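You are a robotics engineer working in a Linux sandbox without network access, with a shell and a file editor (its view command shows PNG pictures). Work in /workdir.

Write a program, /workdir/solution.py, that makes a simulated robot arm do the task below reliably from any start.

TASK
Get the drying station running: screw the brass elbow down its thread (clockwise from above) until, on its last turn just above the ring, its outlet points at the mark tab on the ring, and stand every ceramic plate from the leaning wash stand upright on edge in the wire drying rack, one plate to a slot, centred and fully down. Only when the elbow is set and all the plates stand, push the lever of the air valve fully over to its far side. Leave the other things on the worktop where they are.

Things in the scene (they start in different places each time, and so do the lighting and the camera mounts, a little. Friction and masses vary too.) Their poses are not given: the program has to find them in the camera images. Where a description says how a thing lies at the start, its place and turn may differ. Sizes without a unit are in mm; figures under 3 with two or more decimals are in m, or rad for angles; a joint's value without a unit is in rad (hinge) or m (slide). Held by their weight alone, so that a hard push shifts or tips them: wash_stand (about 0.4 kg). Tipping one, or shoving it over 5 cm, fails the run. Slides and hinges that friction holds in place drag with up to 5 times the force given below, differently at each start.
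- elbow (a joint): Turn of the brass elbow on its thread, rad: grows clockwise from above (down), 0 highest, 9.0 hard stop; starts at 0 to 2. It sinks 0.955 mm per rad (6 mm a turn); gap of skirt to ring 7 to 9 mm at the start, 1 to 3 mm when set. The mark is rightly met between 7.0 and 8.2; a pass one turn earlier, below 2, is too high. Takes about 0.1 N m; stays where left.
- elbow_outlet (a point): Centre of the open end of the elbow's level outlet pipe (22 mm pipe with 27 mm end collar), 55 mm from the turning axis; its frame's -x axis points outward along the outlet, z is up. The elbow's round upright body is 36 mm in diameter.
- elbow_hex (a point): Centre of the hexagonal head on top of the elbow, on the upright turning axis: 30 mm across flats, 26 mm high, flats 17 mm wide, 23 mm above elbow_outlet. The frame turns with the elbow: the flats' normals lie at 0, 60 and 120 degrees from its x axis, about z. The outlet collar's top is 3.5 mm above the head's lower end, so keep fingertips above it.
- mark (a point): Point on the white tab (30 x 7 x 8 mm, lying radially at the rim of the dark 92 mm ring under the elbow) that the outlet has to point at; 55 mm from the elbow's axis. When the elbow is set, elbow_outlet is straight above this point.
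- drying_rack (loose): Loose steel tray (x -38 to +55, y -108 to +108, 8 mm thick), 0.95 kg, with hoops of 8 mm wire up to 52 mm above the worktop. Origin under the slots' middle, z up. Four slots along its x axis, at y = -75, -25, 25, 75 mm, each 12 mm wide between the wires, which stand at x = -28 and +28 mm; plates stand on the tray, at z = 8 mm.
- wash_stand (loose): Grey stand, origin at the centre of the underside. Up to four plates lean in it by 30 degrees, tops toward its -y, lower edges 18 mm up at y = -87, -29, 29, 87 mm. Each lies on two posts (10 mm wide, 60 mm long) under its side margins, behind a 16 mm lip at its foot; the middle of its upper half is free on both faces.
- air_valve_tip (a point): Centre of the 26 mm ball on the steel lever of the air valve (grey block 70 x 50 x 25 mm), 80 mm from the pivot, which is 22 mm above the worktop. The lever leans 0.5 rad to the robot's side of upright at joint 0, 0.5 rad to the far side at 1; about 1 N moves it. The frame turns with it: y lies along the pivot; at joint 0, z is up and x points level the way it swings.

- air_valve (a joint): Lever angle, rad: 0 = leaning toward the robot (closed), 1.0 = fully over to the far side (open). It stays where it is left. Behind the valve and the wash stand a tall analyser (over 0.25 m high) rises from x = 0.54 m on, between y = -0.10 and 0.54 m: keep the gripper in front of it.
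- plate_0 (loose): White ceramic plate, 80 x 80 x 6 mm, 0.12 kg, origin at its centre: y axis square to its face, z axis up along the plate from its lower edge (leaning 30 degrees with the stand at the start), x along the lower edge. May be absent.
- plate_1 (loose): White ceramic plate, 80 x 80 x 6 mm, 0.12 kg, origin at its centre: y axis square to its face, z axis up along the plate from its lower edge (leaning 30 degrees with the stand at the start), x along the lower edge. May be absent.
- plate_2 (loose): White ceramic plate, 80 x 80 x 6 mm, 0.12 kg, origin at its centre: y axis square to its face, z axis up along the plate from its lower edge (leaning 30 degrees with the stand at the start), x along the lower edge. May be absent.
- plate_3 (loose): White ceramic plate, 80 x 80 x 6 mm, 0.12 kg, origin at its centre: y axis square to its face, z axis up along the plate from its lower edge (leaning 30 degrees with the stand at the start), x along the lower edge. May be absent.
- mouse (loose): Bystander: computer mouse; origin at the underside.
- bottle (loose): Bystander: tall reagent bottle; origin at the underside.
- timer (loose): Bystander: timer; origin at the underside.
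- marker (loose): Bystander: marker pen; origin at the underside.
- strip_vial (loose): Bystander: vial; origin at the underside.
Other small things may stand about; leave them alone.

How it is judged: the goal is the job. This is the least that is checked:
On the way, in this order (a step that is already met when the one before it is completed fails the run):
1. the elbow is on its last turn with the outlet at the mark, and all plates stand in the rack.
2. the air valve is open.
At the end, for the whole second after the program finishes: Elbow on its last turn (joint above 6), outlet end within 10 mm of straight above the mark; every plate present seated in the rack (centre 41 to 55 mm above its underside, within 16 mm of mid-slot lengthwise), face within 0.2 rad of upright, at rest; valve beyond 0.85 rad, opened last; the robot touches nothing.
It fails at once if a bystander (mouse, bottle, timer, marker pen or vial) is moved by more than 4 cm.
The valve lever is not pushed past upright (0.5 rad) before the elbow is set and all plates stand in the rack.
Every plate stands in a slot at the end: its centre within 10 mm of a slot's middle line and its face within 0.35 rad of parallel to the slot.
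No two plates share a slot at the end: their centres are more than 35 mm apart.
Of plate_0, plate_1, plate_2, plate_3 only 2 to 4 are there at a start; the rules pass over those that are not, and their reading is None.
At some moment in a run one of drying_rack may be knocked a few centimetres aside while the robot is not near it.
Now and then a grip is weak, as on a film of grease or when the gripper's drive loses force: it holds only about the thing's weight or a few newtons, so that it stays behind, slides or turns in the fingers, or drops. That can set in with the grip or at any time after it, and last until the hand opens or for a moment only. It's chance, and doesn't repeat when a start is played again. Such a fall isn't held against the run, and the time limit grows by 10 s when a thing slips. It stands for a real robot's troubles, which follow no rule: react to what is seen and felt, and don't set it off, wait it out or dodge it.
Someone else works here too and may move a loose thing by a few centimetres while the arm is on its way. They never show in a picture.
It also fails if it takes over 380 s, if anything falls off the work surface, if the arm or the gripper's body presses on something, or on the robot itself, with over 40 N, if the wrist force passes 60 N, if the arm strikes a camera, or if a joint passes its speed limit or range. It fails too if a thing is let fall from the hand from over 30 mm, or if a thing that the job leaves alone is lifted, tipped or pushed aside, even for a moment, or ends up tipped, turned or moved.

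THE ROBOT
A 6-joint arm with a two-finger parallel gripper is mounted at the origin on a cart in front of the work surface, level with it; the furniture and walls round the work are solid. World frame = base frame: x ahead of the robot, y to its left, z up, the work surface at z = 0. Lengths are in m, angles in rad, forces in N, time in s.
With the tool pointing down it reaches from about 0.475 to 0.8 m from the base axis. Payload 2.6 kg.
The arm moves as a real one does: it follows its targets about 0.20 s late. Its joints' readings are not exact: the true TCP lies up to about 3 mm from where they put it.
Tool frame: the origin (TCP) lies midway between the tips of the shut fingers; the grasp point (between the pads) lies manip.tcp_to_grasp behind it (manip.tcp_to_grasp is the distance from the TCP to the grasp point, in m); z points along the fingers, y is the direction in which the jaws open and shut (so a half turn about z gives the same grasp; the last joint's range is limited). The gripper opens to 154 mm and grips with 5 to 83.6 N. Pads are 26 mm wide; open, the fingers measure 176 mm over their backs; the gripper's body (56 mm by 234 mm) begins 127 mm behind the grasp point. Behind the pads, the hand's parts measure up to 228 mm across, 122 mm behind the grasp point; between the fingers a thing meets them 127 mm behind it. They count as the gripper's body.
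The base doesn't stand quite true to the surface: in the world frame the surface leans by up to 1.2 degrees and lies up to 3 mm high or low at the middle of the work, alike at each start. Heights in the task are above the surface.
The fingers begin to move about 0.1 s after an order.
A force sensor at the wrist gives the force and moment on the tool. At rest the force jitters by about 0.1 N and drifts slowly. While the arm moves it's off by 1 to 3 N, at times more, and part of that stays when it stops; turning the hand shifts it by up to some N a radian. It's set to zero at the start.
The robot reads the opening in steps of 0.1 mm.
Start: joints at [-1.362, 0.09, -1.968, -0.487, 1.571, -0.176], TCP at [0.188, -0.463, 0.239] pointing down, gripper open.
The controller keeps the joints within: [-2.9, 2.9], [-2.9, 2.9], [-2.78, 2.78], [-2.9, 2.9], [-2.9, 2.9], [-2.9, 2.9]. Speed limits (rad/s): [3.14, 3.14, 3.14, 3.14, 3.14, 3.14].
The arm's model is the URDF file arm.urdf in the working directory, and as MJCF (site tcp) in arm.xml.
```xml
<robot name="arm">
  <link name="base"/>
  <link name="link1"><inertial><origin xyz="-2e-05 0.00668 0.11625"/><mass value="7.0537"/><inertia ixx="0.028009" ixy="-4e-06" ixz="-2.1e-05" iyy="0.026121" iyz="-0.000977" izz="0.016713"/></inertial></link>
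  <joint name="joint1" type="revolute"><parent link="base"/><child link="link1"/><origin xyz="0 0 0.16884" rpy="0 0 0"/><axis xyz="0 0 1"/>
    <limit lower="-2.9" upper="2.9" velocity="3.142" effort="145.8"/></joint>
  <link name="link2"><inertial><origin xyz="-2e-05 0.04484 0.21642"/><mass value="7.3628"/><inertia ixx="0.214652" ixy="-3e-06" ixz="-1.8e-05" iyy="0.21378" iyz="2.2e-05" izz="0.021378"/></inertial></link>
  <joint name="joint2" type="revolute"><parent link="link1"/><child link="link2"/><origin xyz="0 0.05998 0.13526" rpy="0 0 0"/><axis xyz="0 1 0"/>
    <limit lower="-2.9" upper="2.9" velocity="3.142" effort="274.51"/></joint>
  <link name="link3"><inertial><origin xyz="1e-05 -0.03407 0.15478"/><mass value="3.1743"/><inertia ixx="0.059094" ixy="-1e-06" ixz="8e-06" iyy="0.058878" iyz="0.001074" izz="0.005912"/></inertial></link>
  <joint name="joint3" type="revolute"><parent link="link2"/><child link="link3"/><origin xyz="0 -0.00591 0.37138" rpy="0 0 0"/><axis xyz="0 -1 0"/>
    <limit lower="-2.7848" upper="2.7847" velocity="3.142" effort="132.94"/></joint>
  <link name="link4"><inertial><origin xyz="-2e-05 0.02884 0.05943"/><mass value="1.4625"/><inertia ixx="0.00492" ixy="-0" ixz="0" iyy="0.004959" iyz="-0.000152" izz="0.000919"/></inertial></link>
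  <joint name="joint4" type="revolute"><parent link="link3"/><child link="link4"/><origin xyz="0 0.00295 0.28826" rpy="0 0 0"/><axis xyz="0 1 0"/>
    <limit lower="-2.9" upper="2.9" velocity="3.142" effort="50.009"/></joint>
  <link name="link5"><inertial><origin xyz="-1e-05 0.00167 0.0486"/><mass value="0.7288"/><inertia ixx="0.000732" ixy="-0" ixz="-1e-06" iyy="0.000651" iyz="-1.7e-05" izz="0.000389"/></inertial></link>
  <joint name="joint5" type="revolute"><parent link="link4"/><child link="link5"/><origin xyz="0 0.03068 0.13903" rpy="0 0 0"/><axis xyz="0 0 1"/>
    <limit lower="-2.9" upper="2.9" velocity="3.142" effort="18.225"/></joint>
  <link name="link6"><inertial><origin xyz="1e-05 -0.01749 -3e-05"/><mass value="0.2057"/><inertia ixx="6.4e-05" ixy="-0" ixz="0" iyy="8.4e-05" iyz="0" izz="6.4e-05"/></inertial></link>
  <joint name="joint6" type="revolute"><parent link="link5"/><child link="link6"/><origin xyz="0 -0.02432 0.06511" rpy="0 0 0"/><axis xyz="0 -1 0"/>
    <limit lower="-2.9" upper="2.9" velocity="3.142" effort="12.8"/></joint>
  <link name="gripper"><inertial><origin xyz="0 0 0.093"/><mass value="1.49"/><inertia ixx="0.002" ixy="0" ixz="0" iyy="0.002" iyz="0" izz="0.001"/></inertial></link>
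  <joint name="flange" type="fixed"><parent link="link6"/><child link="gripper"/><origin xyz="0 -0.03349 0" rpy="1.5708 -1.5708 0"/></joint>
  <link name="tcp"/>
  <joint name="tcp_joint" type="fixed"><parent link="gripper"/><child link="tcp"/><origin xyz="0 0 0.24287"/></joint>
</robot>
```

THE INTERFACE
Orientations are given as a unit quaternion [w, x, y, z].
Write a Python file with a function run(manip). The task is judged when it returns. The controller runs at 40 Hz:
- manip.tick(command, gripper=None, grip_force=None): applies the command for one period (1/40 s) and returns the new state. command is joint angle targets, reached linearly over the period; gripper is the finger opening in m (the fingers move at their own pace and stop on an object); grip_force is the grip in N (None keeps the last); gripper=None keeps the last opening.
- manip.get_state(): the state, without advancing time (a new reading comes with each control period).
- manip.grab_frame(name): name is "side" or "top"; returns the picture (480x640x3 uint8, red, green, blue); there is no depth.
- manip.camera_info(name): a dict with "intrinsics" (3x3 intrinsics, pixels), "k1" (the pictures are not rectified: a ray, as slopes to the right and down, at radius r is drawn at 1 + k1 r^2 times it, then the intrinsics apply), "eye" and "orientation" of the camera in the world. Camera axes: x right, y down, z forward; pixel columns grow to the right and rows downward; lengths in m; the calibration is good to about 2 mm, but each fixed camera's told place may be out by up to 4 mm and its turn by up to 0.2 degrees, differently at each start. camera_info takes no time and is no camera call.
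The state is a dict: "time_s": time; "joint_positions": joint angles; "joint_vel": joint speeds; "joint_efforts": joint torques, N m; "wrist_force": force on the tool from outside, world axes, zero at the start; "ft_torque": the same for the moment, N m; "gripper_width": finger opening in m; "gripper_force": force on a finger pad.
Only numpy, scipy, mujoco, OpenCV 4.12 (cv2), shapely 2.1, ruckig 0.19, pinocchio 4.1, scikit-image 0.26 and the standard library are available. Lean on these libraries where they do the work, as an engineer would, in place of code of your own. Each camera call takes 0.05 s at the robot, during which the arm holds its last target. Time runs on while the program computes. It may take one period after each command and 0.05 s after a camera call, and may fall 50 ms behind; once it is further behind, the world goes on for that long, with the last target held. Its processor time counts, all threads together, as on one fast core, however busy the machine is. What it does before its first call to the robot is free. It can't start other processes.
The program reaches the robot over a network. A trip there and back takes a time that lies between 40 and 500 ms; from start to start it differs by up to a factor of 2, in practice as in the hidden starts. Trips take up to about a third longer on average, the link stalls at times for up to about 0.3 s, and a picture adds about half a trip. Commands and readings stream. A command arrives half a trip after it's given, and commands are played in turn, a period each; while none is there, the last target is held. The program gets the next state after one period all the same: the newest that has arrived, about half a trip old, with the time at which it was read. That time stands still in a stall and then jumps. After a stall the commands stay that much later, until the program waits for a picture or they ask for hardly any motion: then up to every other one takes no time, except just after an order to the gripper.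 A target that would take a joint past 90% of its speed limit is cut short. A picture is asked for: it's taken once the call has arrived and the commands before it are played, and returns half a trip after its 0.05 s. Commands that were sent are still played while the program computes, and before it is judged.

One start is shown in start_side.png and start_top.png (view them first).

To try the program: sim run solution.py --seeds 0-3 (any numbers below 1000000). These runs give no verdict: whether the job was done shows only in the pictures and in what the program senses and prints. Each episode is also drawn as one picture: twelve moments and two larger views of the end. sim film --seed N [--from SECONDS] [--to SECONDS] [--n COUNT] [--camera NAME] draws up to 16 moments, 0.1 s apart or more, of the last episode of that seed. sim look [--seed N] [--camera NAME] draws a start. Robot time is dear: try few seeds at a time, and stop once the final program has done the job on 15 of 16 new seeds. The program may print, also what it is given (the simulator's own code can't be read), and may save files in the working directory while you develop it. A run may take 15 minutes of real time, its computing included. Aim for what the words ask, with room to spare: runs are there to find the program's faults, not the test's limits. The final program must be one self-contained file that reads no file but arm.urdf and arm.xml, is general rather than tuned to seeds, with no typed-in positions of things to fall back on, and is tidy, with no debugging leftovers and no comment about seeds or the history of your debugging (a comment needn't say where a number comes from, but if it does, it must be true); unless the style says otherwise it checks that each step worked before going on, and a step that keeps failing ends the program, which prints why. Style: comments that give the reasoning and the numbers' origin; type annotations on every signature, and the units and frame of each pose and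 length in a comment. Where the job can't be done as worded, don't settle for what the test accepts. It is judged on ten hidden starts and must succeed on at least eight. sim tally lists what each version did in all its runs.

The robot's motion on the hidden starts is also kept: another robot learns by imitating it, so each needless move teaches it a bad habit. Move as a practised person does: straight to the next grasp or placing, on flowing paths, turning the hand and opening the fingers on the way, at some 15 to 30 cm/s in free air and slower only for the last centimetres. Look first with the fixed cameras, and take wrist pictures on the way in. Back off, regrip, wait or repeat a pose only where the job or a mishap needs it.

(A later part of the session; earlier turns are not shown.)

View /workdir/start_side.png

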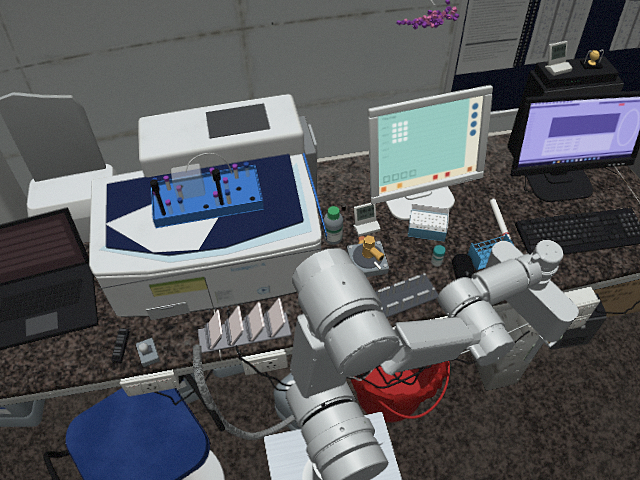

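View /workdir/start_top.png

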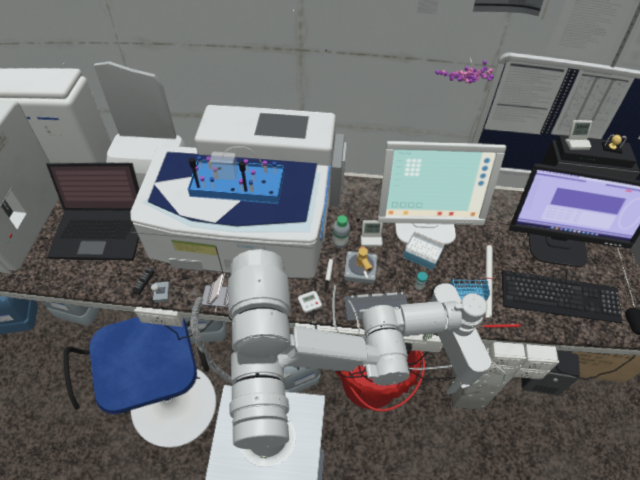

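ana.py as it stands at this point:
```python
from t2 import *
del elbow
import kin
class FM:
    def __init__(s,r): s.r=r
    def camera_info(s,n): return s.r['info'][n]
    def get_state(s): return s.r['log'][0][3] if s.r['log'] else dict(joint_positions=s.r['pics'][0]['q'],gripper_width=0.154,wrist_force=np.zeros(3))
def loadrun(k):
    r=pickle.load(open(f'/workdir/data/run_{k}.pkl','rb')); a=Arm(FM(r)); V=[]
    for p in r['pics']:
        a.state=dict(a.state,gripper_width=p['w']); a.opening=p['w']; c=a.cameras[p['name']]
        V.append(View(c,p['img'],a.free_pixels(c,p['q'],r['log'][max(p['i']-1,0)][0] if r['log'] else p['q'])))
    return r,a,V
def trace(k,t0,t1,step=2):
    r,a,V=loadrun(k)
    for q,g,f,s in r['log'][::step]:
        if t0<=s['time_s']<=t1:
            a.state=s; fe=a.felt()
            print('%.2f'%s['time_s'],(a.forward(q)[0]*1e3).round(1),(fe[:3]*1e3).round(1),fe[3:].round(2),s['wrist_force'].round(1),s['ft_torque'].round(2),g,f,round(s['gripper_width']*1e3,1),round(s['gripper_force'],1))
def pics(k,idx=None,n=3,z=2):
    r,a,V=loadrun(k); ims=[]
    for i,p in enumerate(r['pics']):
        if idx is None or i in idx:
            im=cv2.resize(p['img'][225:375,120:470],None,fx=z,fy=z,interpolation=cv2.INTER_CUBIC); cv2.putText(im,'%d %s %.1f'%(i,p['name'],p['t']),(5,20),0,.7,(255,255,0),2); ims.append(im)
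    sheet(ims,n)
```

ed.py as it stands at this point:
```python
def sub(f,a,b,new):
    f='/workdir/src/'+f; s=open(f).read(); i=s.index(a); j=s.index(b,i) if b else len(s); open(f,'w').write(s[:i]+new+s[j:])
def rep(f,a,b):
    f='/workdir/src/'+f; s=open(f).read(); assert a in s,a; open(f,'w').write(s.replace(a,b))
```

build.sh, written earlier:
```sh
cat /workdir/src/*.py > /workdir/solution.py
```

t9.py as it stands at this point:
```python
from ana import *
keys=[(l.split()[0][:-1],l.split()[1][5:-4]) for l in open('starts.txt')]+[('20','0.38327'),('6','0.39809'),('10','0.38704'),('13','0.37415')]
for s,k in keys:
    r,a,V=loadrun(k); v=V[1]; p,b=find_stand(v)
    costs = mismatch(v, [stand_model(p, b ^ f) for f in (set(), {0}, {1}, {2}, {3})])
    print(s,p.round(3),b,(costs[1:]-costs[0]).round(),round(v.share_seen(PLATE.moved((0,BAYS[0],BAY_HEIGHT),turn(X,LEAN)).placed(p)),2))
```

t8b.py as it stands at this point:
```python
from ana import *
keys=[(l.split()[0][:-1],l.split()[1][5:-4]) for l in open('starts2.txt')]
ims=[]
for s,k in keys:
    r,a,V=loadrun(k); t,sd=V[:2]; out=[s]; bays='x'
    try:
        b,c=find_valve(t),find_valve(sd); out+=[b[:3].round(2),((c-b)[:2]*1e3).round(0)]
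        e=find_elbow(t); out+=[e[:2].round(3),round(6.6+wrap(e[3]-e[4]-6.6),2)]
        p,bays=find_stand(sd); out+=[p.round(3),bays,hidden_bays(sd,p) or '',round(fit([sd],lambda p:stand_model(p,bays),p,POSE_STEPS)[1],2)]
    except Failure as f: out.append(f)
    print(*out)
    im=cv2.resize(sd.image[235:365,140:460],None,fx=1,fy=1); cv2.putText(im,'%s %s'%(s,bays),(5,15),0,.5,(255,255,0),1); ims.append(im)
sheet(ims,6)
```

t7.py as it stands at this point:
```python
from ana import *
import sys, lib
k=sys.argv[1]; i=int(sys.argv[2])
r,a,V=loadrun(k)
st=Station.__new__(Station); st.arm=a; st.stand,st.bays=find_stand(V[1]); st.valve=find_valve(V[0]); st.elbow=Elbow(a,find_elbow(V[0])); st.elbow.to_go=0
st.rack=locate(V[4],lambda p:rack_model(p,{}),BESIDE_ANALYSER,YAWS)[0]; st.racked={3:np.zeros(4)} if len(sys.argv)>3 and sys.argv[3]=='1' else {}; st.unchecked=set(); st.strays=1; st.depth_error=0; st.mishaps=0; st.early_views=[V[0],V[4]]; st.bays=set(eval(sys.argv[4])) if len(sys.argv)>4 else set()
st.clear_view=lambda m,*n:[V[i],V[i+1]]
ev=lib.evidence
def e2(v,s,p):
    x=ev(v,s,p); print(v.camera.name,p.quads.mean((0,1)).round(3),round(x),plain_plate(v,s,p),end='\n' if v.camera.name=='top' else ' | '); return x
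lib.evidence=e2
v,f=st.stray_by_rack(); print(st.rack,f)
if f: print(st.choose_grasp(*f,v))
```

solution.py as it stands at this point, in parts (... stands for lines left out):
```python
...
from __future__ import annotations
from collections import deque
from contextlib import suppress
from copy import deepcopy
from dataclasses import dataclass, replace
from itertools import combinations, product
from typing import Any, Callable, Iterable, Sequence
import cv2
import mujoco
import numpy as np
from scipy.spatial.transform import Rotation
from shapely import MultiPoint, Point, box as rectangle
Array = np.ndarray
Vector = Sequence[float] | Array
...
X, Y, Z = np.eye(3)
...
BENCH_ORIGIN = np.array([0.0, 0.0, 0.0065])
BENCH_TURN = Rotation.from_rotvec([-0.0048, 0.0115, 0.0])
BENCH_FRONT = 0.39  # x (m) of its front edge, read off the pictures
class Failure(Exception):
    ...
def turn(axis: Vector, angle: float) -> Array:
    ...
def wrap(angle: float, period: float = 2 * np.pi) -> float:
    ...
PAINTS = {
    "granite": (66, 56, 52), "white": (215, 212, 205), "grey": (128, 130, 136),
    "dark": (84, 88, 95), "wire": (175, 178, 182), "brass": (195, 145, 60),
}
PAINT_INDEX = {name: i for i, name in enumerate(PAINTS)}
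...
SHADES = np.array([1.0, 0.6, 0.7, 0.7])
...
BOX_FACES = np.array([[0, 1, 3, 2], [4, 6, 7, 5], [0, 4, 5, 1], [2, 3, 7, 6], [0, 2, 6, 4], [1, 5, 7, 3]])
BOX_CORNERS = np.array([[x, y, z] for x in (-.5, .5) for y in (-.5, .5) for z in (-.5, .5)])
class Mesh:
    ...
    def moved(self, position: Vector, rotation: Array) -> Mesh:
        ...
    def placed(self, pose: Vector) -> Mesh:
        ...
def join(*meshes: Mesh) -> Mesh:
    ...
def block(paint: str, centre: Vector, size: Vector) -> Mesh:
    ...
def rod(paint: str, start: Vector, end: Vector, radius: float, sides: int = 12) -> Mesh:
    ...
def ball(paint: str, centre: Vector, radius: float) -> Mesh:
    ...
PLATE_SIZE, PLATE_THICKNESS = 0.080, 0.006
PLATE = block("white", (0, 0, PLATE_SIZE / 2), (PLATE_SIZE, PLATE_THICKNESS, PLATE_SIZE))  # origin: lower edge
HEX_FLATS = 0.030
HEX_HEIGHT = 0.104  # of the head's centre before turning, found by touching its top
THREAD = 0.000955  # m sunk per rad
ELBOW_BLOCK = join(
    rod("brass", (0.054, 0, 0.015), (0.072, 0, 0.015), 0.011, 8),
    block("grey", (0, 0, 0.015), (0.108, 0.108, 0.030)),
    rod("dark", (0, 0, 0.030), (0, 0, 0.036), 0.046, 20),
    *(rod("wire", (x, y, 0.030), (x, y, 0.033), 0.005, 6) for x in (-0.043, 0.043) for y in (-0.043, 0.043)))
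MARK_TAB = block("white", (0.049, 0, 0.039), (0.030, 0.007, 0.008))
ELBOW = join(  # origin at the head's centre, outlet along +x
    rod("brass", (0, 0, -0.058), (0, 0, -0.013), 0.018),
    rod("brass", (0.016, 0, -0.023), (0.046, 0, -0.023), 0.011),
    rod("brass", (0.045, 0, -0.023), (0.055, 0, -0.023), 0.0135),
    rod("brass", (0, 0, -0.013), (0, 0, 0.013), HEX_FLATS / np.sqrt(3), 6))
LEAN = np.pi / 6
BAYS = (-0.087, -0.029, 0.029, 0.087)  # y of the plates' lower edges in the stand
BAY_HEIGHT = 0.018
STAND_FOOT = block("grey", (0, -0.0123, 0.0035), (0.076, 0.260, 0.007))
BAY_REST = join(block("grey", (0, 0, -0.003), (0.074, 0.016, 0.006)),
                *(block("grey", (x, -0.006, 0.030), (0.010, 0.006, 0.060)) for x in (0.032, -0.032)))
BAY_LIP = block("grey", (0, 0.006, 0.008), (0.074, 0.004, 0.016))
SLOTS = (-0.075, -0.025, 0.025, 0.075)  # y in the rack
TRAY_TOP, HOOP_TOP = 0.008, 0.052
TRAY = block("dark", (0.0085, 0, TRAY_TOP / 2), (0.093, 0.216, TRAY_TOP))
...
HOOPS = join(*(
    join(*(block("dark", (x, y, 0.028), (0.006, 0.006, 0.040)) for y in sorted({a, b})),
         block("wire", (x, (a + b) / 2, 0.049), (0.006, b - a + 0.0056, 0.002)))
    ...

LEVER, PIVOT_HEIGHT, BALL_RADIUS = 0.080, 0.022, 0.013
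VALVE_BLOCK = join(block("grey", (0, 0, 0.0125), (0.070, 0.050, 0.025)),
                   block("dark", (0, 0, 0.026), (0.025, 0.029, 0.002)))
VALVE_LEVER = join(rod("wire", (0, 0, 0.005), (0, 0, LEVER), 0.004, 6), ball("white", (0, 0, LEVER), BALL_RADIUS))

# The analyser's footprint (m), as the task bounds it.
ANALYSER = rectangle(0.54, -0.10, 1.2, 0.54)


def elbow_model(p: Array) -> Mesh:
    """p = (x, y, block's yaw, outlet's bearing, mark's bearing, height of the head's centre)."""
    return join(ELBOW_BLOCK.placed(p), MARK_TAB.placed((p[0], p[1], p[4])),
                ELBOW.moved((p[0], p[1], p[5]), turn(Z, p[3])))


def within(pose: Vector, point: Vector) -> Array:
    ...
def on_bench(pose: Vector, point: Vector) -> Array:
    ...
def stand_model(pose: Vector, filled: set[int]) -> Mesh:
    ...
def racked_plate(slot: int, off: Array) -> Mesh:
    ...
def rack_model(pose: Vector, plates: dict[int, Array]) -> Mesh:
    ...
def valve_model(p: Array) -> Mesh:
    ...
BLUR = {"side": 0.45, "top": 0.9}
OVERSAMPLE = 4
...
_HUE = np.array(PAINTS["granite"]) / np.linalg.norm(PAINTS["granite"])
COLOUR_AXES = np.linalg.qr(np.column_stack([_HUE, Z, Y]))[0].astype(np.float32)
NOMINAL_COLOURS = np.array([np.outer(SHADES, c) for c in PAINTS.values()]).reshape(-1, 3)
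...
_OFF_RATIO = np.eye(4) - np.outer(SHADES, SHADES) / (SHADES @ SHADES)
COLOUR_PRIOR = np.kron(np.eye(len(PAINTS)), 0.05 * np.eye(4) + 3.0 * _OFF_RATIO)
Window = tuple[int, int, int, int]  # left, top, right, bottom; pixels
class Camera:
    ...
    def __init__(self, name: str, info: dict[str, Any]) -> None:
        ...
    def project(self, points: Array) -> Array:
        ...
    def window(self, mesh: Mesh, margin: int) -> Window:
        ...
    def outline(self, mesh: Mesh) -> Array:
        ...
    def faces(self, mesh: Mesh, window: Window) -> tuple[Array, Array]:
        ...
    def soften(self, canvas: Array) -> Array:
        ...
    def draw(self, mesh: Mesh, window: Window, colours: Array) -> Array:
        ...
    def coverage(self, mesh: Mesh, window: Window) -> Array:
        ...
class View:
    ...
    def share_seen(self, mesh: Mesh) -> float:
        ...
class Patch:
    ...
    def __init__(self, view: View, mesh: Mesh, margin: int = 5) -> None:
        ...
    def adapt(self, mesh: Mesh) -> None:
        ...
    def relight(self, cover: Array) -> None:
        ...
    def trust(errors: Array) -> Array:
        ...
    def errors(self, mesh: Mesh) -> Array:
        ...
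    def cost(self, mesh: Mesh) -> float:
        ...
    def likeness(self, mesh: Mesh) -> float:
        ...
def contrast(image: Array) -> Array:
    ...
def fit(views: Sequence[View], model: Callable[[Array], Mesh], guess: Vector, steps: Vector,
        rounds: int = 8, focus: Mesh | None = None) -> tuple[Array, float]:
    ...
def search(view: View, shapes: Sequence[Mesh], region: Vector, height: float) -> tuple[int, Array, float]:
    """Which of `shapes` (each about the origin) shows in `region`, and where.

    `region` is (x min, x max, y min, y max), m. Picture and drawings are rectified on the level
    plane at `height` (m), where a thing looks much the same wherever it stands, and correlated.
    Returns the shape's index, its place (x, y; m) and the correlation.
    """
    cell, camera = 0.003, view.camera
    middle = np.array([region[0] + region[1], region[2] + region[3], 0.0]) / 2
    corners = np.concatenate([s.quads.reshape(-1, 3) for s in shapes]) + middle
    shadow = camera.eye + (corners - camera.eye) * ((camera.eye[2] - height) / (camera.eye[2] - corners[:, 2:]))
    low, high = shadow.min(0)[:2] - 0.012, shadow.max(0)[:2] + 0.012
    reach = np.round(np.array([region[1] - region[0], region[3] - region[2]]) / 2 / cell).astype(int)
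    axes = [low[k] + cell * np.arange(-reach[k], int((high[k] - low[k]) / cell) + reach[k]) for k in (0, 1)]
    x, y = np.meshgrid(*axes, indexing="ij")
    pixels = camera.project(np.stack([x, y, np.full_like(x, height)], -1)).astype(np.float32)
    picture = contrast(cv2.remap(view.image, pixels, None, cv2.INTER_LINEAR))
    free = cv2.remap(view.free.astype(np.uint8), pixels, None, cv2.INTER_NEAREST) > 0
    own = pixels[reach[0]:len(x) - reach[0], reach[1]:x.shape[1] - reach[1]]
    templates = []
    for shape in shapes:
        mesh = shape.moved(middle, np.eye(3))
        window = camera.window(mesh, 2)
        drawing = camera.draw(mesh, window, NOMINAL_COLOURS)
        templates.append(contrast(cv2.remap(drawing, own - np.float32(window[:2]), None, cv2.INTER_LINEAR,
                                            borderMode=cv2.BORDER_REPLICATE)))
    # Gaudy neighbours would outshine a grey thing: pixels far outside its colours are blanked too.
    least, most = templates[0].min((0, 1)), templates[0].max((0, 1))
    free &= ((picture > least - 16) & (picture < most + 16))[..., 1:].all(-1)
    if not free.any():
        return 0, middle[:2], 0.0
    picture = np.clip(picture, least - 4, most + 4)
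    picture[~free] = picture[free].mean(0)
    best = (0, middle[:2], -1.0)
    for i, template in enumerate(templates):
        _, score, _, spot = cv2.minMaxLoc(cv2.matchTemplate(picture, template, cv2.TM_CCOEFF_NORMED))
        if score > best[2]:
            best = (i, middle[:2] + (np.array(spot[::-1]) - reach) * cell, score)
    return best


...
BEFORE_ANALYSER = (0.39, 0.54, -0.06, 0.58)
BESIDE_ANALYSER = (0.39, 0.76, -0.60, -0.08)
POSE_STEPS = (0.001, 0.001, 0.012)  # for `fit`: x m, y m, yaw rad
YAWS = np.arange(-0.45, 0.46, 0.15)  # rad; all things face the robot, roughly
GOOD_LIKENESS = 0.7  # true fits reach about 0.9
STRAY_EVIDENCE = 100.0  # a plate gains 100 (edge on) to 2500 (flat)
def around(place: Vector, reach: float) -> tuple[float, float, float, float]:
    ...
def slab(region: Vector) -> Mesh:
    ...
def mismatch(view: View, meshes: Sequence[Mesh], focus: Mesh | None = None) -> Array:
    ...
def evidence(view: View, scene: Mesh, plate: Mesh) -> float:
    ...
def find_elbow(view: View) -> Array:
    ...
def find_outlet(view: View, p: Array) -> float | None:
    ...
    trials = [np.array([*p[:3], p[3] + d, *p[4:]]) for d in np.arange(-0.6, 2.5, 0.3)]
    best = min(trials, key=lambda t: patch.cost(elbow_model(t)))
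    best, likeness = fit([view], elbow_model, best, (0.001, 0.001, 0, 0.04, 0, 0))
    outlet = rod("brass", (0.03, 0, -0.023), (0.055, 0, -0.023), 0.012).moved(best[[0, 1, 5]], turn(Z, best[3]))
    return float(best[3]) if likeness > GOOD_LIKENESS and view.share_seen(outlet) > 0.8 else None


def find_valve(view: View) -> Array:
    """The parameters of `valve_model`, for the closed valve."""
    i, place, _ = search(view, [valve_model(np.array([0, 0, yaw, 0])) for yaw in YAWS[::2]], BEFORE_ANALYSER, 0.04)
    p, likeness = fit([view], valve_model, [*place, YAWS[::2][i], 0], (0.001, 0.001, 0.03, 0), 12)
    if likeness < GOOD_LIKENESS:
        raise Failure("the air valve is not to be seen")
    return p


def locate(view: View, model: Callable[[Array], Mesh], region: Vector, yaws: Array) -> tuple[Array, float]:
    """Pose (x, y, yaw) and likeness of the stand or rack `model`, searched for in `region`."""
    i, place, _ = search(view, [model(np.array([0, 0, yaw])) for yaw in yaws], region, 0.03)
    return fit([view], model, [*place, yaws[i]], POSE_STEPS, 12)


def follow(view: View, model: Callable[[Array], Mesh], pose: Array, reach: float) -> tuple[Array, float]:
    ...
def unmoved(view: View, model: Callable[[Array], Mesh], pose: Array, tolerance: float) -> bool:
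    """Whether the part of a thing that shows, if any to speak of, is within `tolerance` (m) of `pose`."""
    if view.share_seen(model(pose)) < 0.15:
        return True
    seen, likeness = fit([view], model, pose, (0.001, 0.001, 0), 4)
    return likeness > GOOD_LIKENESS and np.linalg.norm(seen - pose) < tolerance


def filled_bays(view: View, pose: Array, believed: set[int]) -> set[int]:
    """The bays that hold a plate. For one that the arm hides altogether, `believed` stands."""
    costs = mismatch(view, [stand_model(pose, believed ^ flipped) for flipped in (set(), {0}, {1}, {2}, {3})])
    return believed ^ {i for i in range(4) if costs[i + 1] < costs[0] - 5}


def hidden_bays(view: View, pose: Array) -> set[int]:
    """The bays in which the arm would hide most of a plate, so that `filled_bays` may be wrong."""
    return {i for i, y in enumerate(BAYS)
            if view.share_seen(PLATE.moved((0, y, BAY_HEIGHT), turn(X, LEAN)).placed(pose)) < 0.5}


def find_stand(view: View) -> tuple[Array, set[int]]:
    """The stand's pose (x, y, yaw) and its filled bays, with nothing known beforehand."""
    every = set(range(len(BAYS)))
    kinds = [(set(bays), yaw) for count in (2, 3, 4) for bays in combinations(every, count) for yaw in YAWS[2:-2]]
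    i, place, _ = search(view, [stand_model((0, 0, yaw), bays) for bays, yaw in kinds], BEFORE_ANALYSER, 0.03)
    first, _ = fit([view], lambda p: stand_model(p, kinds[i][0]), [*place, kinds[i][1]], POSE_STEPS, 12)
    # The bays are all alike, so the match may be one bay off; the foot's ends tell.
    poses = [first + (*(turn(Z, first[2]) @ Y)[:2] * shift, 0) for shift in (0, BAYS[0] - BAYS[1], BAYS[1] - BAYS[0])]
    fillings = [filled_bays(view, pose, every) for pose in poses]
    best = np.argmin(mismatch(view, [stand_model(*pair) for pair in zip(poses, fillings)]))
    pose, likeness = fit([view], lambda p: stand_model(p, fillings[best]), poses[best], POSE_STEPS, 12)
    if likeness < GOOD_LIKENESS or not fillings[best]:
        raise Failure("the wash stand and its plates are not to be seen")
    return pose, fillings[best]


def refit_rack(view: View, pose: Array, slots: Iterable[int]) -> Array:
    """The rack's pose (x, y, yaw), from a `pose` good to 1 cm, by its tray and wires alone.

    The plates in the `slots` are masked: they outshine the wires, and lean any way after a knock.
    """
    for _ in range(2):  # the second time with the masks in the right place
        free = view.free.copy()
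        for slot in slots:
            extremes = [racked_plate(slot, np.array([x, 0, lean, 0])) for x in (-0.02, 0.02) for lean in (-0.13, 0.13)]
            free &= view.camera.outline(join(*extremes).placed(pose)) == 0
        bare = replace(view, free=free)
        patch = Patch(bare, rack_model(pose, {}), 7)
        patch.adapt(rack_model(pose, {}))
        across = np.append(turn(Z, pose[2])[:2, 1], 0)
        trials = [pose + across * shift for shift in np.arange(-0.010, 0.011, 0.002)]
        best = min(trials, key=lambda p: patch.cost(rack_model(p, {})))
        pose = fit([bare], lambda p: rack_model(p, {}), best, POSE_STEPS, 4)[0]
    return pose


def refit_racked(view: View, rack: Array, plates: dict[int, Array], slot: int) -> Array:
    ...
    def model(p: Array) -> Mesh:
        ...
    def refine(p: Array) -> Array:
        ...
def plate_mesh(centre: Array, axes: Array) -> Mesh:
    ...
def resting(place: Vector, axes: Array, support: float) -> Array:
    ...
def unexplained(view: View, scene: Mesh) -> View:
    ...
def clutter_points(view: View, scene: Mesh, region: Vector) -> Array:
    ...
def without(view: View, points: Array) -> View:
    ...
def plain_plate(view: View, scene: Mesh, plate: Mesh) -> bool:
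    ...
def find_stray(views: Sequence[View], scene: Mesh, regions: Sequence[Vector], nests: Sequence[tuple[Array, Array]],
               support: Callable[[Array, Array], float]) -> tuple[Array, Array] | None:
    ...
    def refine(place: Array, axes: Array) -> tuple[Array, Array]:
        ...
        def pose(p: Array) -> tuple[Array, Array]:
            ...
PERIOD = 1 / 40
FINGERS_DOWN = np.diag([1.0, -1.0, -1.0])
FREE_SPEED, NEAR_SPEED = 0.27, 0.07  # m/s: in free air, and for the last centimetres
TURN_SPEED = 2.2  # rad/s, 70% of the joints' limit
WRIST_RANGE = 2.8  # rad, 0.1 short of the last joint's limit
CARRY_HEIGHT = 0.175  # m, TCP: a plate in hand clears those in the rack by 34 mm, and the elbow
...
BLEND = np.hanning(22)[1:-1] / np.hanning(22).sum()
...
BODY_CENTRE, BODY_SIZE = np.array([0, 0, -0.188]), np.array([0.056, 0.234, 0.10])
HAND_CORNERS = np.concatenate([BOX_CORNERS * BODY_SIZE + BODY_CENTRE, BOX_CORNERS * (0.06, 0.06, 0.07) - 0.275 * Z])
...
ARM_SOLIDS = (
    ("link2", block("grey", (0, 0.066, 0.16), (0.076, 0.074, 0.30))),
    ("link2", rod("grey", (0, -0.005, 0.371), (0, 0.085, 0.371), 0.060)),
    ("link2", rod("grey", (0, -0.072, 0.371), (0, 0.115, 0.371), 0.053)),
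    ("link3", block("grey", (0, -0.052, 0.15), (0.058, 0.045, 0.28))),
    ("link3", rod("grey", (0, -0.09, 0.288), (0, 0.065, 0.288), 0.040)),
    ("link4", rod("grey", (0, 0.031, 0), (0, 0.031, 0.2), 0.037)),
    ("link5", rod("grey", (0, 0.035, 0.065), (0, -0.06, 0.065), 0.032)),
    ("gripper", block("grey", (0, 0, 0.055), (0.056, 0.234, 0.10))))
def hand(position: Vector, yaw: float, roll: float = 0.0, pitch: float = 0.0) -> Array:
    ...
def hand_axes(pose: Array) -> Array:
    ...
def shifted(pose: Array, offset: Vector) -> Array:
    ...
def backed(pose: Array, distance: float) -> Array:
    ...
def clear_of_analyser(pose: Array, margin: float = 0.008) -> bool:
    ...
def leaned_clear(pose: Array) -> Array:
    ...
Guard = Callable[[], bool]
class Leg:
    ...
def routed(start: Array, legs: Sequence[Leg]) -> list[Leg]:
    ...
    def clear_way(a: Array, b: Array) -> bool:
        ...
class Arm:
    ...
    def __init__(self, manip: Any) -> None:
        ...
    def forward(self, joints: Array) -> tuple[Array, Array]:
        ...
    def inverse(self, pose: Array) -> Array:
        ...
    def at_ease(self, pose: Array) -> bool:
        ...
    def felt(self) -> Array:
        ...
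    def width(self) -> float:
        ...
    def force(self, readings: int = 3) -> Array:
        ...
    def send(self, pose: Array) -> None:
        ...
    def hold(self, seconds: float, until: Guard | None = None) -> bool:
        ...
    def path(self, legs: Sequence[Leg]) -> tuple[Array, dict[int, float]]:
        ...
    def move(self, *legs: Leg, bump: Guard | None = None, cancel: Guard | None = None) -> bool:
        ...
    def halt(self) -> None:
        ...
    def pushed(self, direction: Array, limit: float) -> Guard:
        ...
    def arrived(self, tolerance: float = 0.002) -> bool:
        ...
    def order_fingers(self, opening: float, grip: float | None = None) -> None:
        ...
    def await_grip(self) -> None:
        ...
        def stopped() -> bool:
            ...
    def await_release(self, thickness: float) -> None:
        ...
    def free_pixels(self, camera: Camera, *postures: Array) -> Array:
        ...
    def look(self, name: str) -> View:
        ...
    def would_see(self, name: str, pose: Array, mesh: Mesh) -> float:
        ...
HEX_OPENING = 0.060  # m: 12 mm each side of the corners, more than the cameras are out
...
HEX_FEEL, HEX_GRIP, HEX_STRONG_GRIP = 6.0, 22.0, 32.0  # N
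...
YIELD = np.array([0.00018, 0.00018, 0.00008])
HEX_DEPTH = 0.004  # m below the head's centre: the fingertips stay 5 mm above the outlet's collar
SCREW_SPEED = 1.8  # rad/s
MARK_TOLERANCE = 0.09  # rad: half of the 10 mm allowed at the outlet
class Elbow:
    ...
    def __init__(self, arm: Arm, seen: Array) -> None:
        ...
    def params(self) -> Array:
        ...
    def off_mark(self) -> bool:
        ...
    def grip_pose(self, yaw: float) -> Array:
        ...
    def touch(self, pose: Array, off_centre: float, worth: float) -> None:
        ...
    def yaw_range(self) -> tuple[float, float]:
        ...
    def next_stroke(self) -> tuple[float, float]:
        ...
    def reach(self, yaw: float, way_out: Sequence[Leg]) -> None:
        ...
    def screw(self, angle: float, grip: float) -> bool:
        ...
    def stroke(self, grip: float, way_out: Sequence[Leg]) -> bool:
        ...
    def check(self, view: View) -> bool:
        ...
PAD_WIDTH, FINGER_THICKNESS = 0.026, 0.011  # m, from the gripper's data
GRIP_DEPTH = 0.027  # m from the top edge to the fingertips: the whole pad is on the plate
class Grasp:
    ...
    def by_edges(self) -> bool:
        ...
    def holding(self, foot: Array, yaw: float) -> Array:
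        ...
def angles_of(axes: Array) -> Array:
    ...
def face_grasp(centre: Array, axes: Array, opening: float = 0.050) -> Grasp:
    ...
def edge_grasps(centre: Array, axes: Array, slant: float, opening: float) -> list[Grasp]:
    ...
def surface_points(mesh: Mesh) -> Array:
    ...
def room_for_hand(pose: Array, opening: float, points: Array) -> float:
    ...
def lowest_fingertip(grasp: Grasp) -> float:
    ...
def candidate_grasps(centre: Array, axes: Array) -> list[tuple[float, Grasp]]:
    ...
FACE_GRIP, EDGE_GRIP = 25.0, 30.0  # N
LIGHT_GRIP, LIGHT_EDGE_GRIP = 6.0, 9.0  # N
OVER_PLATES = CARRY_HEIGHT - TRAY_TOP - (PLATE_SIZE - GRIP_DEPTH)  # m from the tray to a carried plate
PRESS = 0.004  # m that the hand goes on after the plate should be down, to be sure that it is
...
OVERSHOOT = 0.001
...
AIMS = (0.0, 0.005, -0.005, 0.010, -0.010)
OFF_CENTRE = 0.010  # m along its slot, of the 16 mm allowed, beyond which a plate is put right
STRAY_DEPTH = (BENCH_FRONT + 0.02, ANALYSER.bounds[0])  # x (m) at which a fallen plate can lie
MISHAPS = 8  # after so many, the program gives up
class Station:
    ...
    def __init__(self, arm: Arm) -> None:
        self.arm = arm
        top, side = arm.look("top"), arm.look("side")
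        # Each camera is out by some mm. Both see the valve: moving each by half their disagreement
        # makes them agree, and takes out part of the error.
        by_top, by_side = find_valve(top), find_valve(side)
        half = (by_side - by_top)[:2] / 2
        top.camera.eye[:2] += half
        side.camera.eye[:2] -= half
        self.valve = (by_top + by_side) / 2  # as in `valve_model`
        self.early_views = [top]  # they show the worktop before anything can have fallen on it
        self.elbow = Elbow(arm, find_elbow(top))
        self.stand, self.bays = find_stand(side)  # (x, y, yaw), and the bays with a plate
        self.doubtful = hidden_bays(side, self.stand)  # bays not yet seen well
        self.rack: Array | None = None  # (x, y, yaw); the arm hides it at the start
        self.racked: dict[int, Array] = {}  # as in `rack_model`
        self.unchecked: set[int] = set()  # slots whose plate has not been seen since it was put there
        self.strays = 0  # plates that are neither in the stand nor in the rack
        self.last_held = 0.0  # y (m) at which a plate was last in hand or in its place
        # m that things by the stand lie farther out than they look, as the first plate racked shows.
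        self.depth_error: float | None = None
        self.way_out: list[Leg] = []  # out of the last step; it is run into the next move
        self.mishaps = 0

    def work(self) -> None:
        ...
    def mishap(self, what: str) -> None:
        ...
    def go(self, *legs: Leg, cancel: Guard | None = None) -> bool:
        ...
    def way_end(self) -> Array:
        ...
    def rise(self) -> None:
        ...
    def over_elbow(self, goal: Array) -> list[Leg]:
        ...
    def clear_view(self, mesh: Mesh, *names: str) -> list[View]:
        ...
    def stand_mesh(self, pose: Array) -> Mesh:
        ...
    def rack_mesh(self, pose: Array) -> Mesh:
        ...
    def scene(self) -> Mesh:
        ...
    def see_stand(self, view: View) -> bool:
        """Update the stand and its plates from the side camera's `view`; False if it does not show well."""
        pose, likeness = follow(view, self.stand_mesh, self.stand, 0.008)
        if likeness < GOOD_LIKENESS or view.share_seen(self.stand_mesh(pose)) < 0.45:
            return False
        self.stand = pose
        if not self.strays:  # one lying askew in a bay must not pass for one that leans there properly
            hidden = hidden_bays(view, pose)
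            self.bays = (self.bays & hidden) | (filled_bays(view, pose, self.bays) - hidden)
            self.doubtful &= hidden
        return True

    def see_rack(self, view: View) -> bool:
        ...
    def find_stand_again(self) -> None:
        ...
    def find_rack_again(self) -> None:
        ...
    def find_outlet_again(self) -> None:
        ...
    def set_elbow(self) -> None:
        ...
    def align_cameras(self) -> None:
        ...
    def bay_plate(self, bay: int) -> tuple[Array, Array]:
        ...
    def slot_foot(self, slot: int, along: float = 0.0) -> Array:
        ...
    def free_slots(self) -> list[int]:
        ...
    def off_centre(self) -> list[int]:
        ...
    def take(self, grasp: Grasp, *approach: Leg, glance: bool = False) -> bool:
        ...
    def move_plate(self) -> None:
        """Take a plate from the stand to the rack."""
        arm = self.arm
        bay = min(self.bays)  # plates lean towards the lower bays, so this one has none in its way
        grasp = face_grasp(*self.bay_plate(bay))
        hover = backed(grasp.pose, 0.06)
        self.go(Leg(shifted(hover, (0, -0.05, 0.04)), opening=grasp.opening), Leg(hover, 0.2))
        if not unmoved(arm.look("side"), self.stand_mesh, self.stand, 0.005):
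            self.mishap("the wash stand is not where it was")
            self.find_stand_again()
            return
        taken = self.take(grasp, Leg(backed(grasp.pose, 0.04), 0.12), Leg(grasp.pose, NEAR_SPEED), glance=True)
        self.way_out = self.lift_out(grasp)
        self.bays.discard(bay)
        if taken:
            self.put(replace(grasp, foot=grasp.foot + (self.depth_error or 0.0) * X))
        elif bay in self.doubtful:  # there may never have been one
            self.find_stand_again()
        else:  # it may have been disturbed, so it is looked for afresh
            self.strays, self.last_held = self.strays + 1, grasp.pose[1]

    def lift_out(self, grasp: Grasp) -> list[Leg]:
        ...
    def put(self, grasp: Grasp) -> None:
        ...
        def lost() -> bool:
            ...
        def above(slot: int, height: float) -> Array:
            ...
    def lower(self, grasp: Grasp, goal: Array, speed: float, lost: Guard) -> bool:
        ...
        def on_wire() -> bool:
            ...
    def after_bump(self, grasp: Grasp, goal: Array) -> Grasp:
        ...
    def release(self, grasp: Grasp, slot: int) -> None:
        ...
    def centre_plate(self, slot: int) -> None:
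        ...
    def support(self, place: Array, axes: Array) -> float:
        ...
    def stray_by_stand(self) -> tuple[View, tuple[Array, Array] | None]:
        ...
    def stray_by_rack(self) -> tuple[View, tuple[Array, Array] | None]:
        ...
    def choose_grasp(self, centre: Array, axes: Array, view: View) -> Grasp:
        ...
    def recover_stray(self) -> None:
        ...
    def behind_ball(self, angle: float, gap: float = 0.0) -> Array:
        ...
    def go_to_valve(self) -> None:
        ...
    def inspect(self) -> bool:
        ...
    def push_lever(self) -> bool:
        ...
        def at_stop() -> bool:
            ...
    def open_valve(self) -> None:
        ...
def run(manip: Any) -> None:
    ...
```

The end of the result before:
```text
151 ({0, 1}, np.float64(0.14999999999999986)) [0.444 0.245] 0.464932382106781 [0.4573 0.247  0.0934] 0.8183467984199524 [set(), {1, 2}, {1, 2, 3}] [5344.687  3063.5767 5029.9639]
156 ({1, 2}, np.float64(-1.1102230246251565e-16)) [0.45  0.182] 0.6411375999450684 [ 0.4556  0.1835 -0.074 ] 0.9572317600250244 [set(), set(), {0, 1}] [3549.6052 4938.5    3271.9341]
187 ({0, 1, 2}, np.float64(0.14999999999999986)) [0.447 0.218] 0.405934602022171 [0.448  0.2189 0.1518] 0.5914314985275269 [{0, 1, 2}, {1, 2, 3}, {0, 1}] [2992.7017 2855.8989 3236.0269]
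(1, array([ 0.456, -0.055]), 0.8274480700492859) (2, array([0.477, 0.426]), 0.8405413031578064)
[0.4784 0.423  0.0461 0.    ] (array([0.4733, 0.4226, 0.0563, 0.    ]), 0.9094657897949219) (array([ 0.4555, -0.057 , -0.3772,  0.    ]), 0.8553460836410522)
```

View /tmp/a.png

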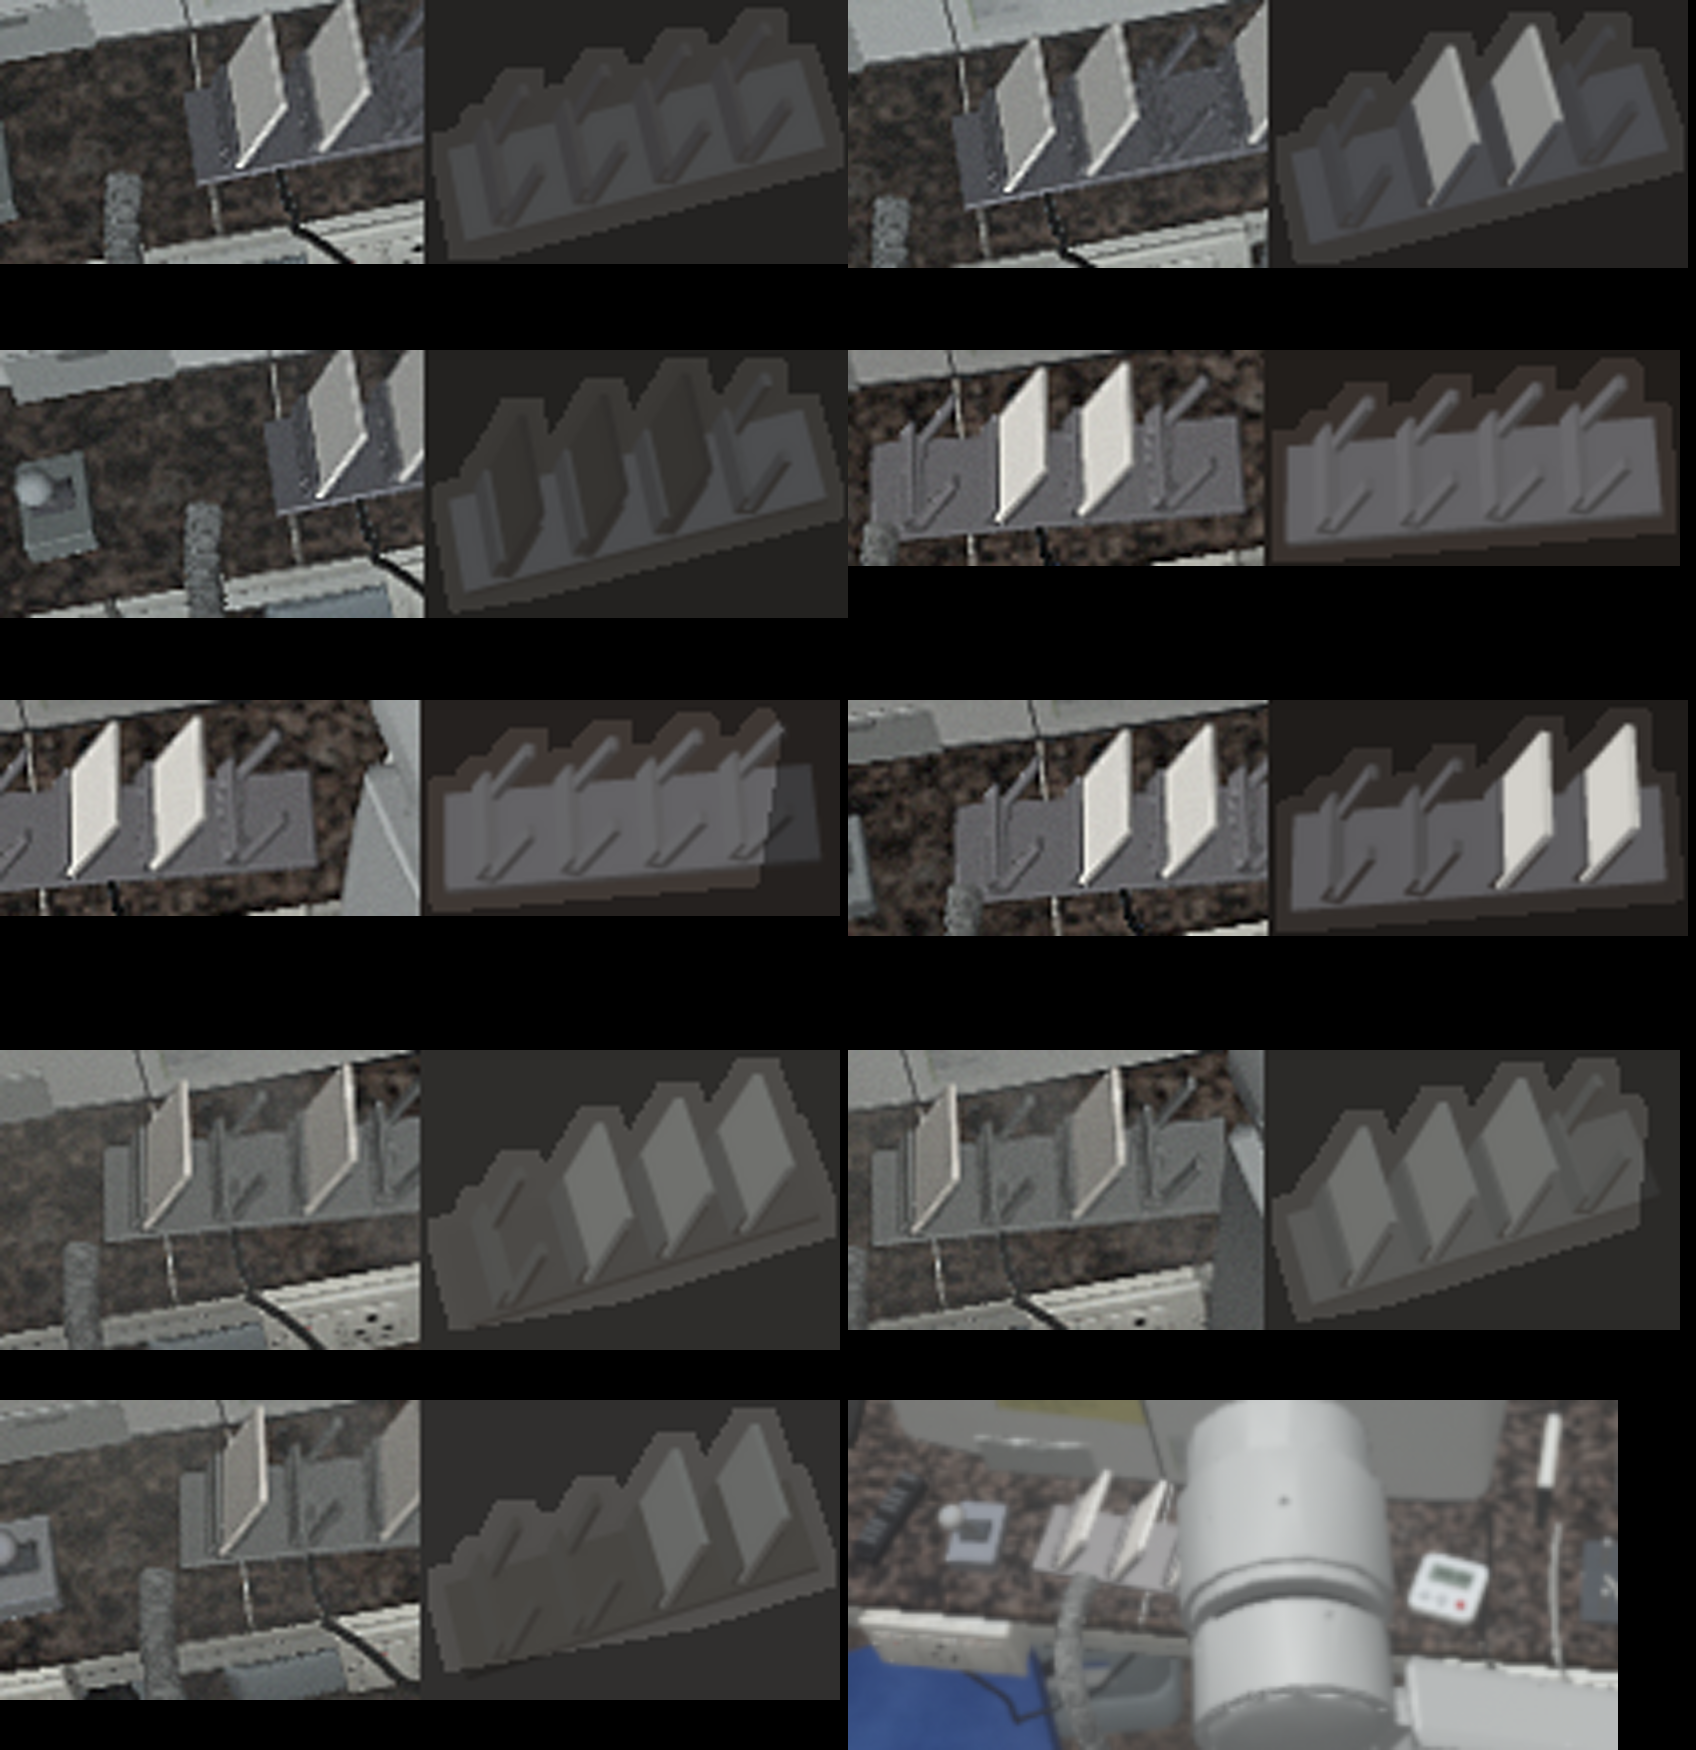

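```bash
cd /workdir && cat > t18.py <<'E'
from ana import *
K={l.split()[0][:-1]:l.split()[1][5:-4] for f in ('starts.txt','starts2.txt') for l in open(f)}; K.update({'20':'0.38327','30':'s30','6':'0.39809','601':'s601','10':'0.38704'})
import os
if os.path.exists('truth.pkl'): truth=pickle.load(open('truth.pkl','rb'))
else:
    truth={}
    for s,k in K.items():
        v=loadrun(k)[2][1]
        if s in ('151','156','187'):
            b,g={'151':({0,2,3},(.47,.131,.011)),'156':({1,2},(.456,.1835,-.074)),'187':({1,3},(.475,.16,-.07))}[s]
            p,l=fit([v],lambda p:stand_model(p,b),g,POSE_STEPS,30); print(s,p,l)
        else: p,b=find_stand(v)
        truth[s]=(p,b)
    pickle.dump(truth,open('truth.pkl','wb'))
if __name__=='__main__':
  R=[]
  for s,k in K.items():
    v=loadrun(k)[2][1]; p,b=truth[s]
    face=block('grey',(0.6,0.22,0.15),(0.12,0.64,0.3)); m=replace(v,free=v.free&(v.camera.outline(face)==0)); row=[]
    for vv in (v,m):
        for shapes in ([stand_model((0,0,y),set()) for y in YAWS[2:-2]],[stand_model((0,0,y),set(c)) for n in (2,3,4) for c in combinations(range(4),n) for y in YAWS[2:-2]]):
            i,pl,sc=search(vv,shapes,BEFORE_ANALYSER,0.01 if len(shapes)==3 else .03); row.append((np.linalg.norm(pl-p[:2])*1e3,sc))
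    R.append(row)
    if max(e for e,_ in row)>12: print(s,b,np.round(row,2).tolist())
  R=np.array(R); print((R[...,0]>12).sum(0),R[...,1].min(0))
E
python t18.py
```

```text
151 [0.4734 0.1312 0.0139] 0.9290015697479248
156 [ 0.4558  0.1836 -0.0756] 0.9577794671058655
187 [ 0.4808  0.1637 -0.085 ] 0.8808479905128479
117 {1, 2, 3} [[13.4, 0.51], [4.45, 0.41], [2.11, 0.73], [1.77, 0.74]]
151 {0, 2, 3} [[6.28, 0.35], [117.59, 0.46], [6.57, 0.55], [3.98, 0.73]]
184 {2, 3} [[12.16, 0.5], [6.18, 0.42], [2.97, 0.77], [3.22, 0.77]]
187 {1, 3} [[12.76, 0.44], [63.95, 0.41], [2.27, 0.75], [4.62, 0.76]]
[3 2 0 0] [0.3475 0.4059 0.5517 0.6731]
```

```bash
cd /workdir && python - <<'E'
from ed import *
rep('c_things.py','''ANALYSER = rectangle(0.54, -0.10, 1.2, 0.54)
''','''ANALYSER = rectangle(0.54, -0.10, 1.2, 0.54)
ANALYSER_FRONT = block("grey", (0.54, 0.22, 0.125), (0.002, 0.64, 0.25))
''')
rep('d_camera.py','''    free = cv2.remap(view.free.astype(np.uint8), pixels, None, cv2.INTER_NEAREST) > 0
''','''    # The drawings stand on granite, so the analyser's pale front, behind the stand, is left out.
    usable = view.free & (camera.outline(ANALYSER_FRONT) == 0)
    free = cv2.remap(usable.astype(np.uint8), pixels, None, cv2.INTER_NEAREST) > 0
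''')
sub('e_find.py','def find_valve(','def locate(','''def find_valve(views: Sequence[View]) -> list[Array]:
    """The parameters of `valve_model` for the closed valve, as each of `views` shows it."""
    shapes = [valve_model(np.array([0, 0, yaw, 0])) for yaw in YAWS[::2]]
    best, best_likeness = None, GOOD_LIKENESS
    for view in views:
        # In one picture the timer can pass for it, so every find is tried in all of them.
        i, place, _ = search(view, shapes, BEFORE_ANALYSER, 0.04)
        fits = [fit([other], valve_model, [*search(other, shapes[i:i + 1], around(place, 0.025), 0.04)[1], YAWS[::2][i], 0],
                    (0.001, 0.001, 0.03, 0), 12) for other in views]
        if min(likeness for _, likeness in fits) > best_likeness:
            best, best_likeness = [p for p, _ in fits], min(likeness for _, likeness in fits)
    if best is None:
        raise Failure("the air valve is not to be seen")
    return best


''')
sub('e_find.py','def find_valve(','def locate(','''def find_valve(views: Sequence[View]) -> list[Array]:
    """The parameters of `valve_model` for the closed valve, as each of `views` shows it."""
    def look_in(view: View, region: Vector) -> tuple[Array, float]:
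        i, place, _ = search(view, [valve_model(np.array([0, 0, yaw, 0])) for yaw in YAWS[::2]], region, 0.04)
        return fit([view], valve_model, [*place, YAWS[::2][i], 0], (0.001, 0.001, 0.03, 0), 12)

    # In one picture the timer can pass for the valve, so each find has to be borne out by the others.
    options = []
    for view in views:
        found = look_in(view, BEFORE_ANALYSER)
        options.append([found if other is view else look_in(other, around(found[0], 0.025)) for other in views])
    best = max(options, key=lambda fits: min(likeness for _, likeness in fits))
    if min(likeness for _, likeness in best) < GOOD_LIKENESS:
        raise Failure("the air valve is not to be seen")
    return [p for p, _ in best]


''')
sub('e_find.py','def filled_bays(','def refit_rack(','''def filled_bays(view: View, pose: Array, believed: set[int]) -> set[int]:
    """The bays that hold a plate, where `believed` is not far wrong; it stands for a bay wholly hidden."""
    costs = mismatch(view, [stand_model(pose, believed ^ flipped) for flipped in (set(), {0}, {1}, {2}, {3})])
    return believed ^ {i for i in range(4) if costs[i + 1] < costs[0] - 5}


def hidden_bays(view: View, pose: Array) -> set[int]:
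    """The bays in which the arm would hide most of a plate, so that `filled_bays` may be wrong."""
    return {i for i, y in enumerate(BAYS)
            if view.share_seen(PLATE.moved((0, y, BAY_HEIGHT), turn(X, LEAN)).placed(pose)) < 0.5}


def find_stand(view: View) -> tuple[Array, set[int]]:
    """The stand's pose (x, y, yaw) and its filled bays, with nothing known beforehand."""
    kinds = [(set(bays), yaw) for count in (2, 3, 4) for bays in combinations(range(4), count) for yaw in YAWS[2:-2]]
    i, place, _ = search(view, [stand_model((0, 0, yaw), bays) for bays, yaw in kinds], BEFORE_ANALYSER, 0.03)
    pose, _ = fit([view], lambda p: stand_model(p, kinds[i][0]), [*place, kinds[i][1]], POSE_STEPS, 12)
    bays = filled_bays(view, pose, kinds[i][0] | hidden_bays(view, pose))
    pose, likeness = fit([view], lambda p: stand_model(p, bays), pose, POSE_STEPS, 12)
    if likeness < GOOD_LIKENESS or not bays:
        raise Failure("the wash stand and its plates are not to be seen")
    return pose, bays


''')
rep('i_job.py','by_top, by_side = find_valve(top), find_valve(side)','by_top, by_side = find_valve([top, side])')
rep('i_job.py','''        if not self.strays:  # one lying askew in a bay must not pass for one that leans there properly
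            hidden = hidden_bays(view, pose)
            self.bays = (self.bays & hidden) | (filled_bays(view, pose, self.bays) - hidden)
            self.doubtful &= hidden
''','''        shown = self.doubtful - hidden_bays(view, pose)
        if shown and not self.strays:  # one lying askew in a bay must not pass for one that leans there properly
            self.bays = (self.bays - shown) | (filled_bays(view, pose, self.bays) & shown)
            self.doubtful -= shown
''')
rep('i_job.py','''        if taken:
            self.put(replace(''','''        if taken:
            self.doubtful.discard(bay)
            self.put(replace(''')
E
sh build.sh; awk 'length>120' solution.py; sed -i 's/find_valve(V\[0\])/find_valve(V[:2])[0]/' t7.py; cat > t19.py <<'E'
from t18 import *
L=[];T=[]
for s,k in K.items():
    V=loadrun(k)[2]; p0,b0=truth[s]; t=time.time()
    try:
        b,c=find_valve(V[:2]); e=find_elbow(V[0]); p,bays=find_stand(V[1]); T.append(time.time()-t)
    except Failure as f: print(s,f); continue
    lv=[fit([v],valve_model,q,(0.001,0.001,0.03,0),1)[1] for v,q in zip(V,(b,c))]; le=fit([V[0]],elbow_model,e,(0.001,0.001,0,0,0,0),1)[1]; ls=fit([V[1]],lambda p:stand_model(p,bays),p,POSE_STEPS,1)[1]
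    L.append([*lv,le,ls,-np.linalg.norm((b-c)[:2]),b[1],-np.linalg.norm((p-p0)[:2])])
    if bays!=b0 or np.linalg.norm((p-p0)[:2])>.002 or np.linalg.norm((b-c)[:2])>.016 or min(L[-1][:4])<.85: print(s,bays,b0,(p-p0).round(4),b,c,np.round(L[-1][:4],2))
print(np.min(L,0),np.mean(T),len(L))
E
python t19.py
```

```text
124 {0, 2} {0, 2} [ 0.      0.     -0.0002] [0.4817 0.419  0.0963 0.    ] [0.4656 0.4201 0.1056 0.    ] [0.93 0.91 0.97 0.96]
[ 0.8941  0.8727  0.9255  0.8814 -0.0161  0.3385 -0.0005] 0.7406887077149891 105
```

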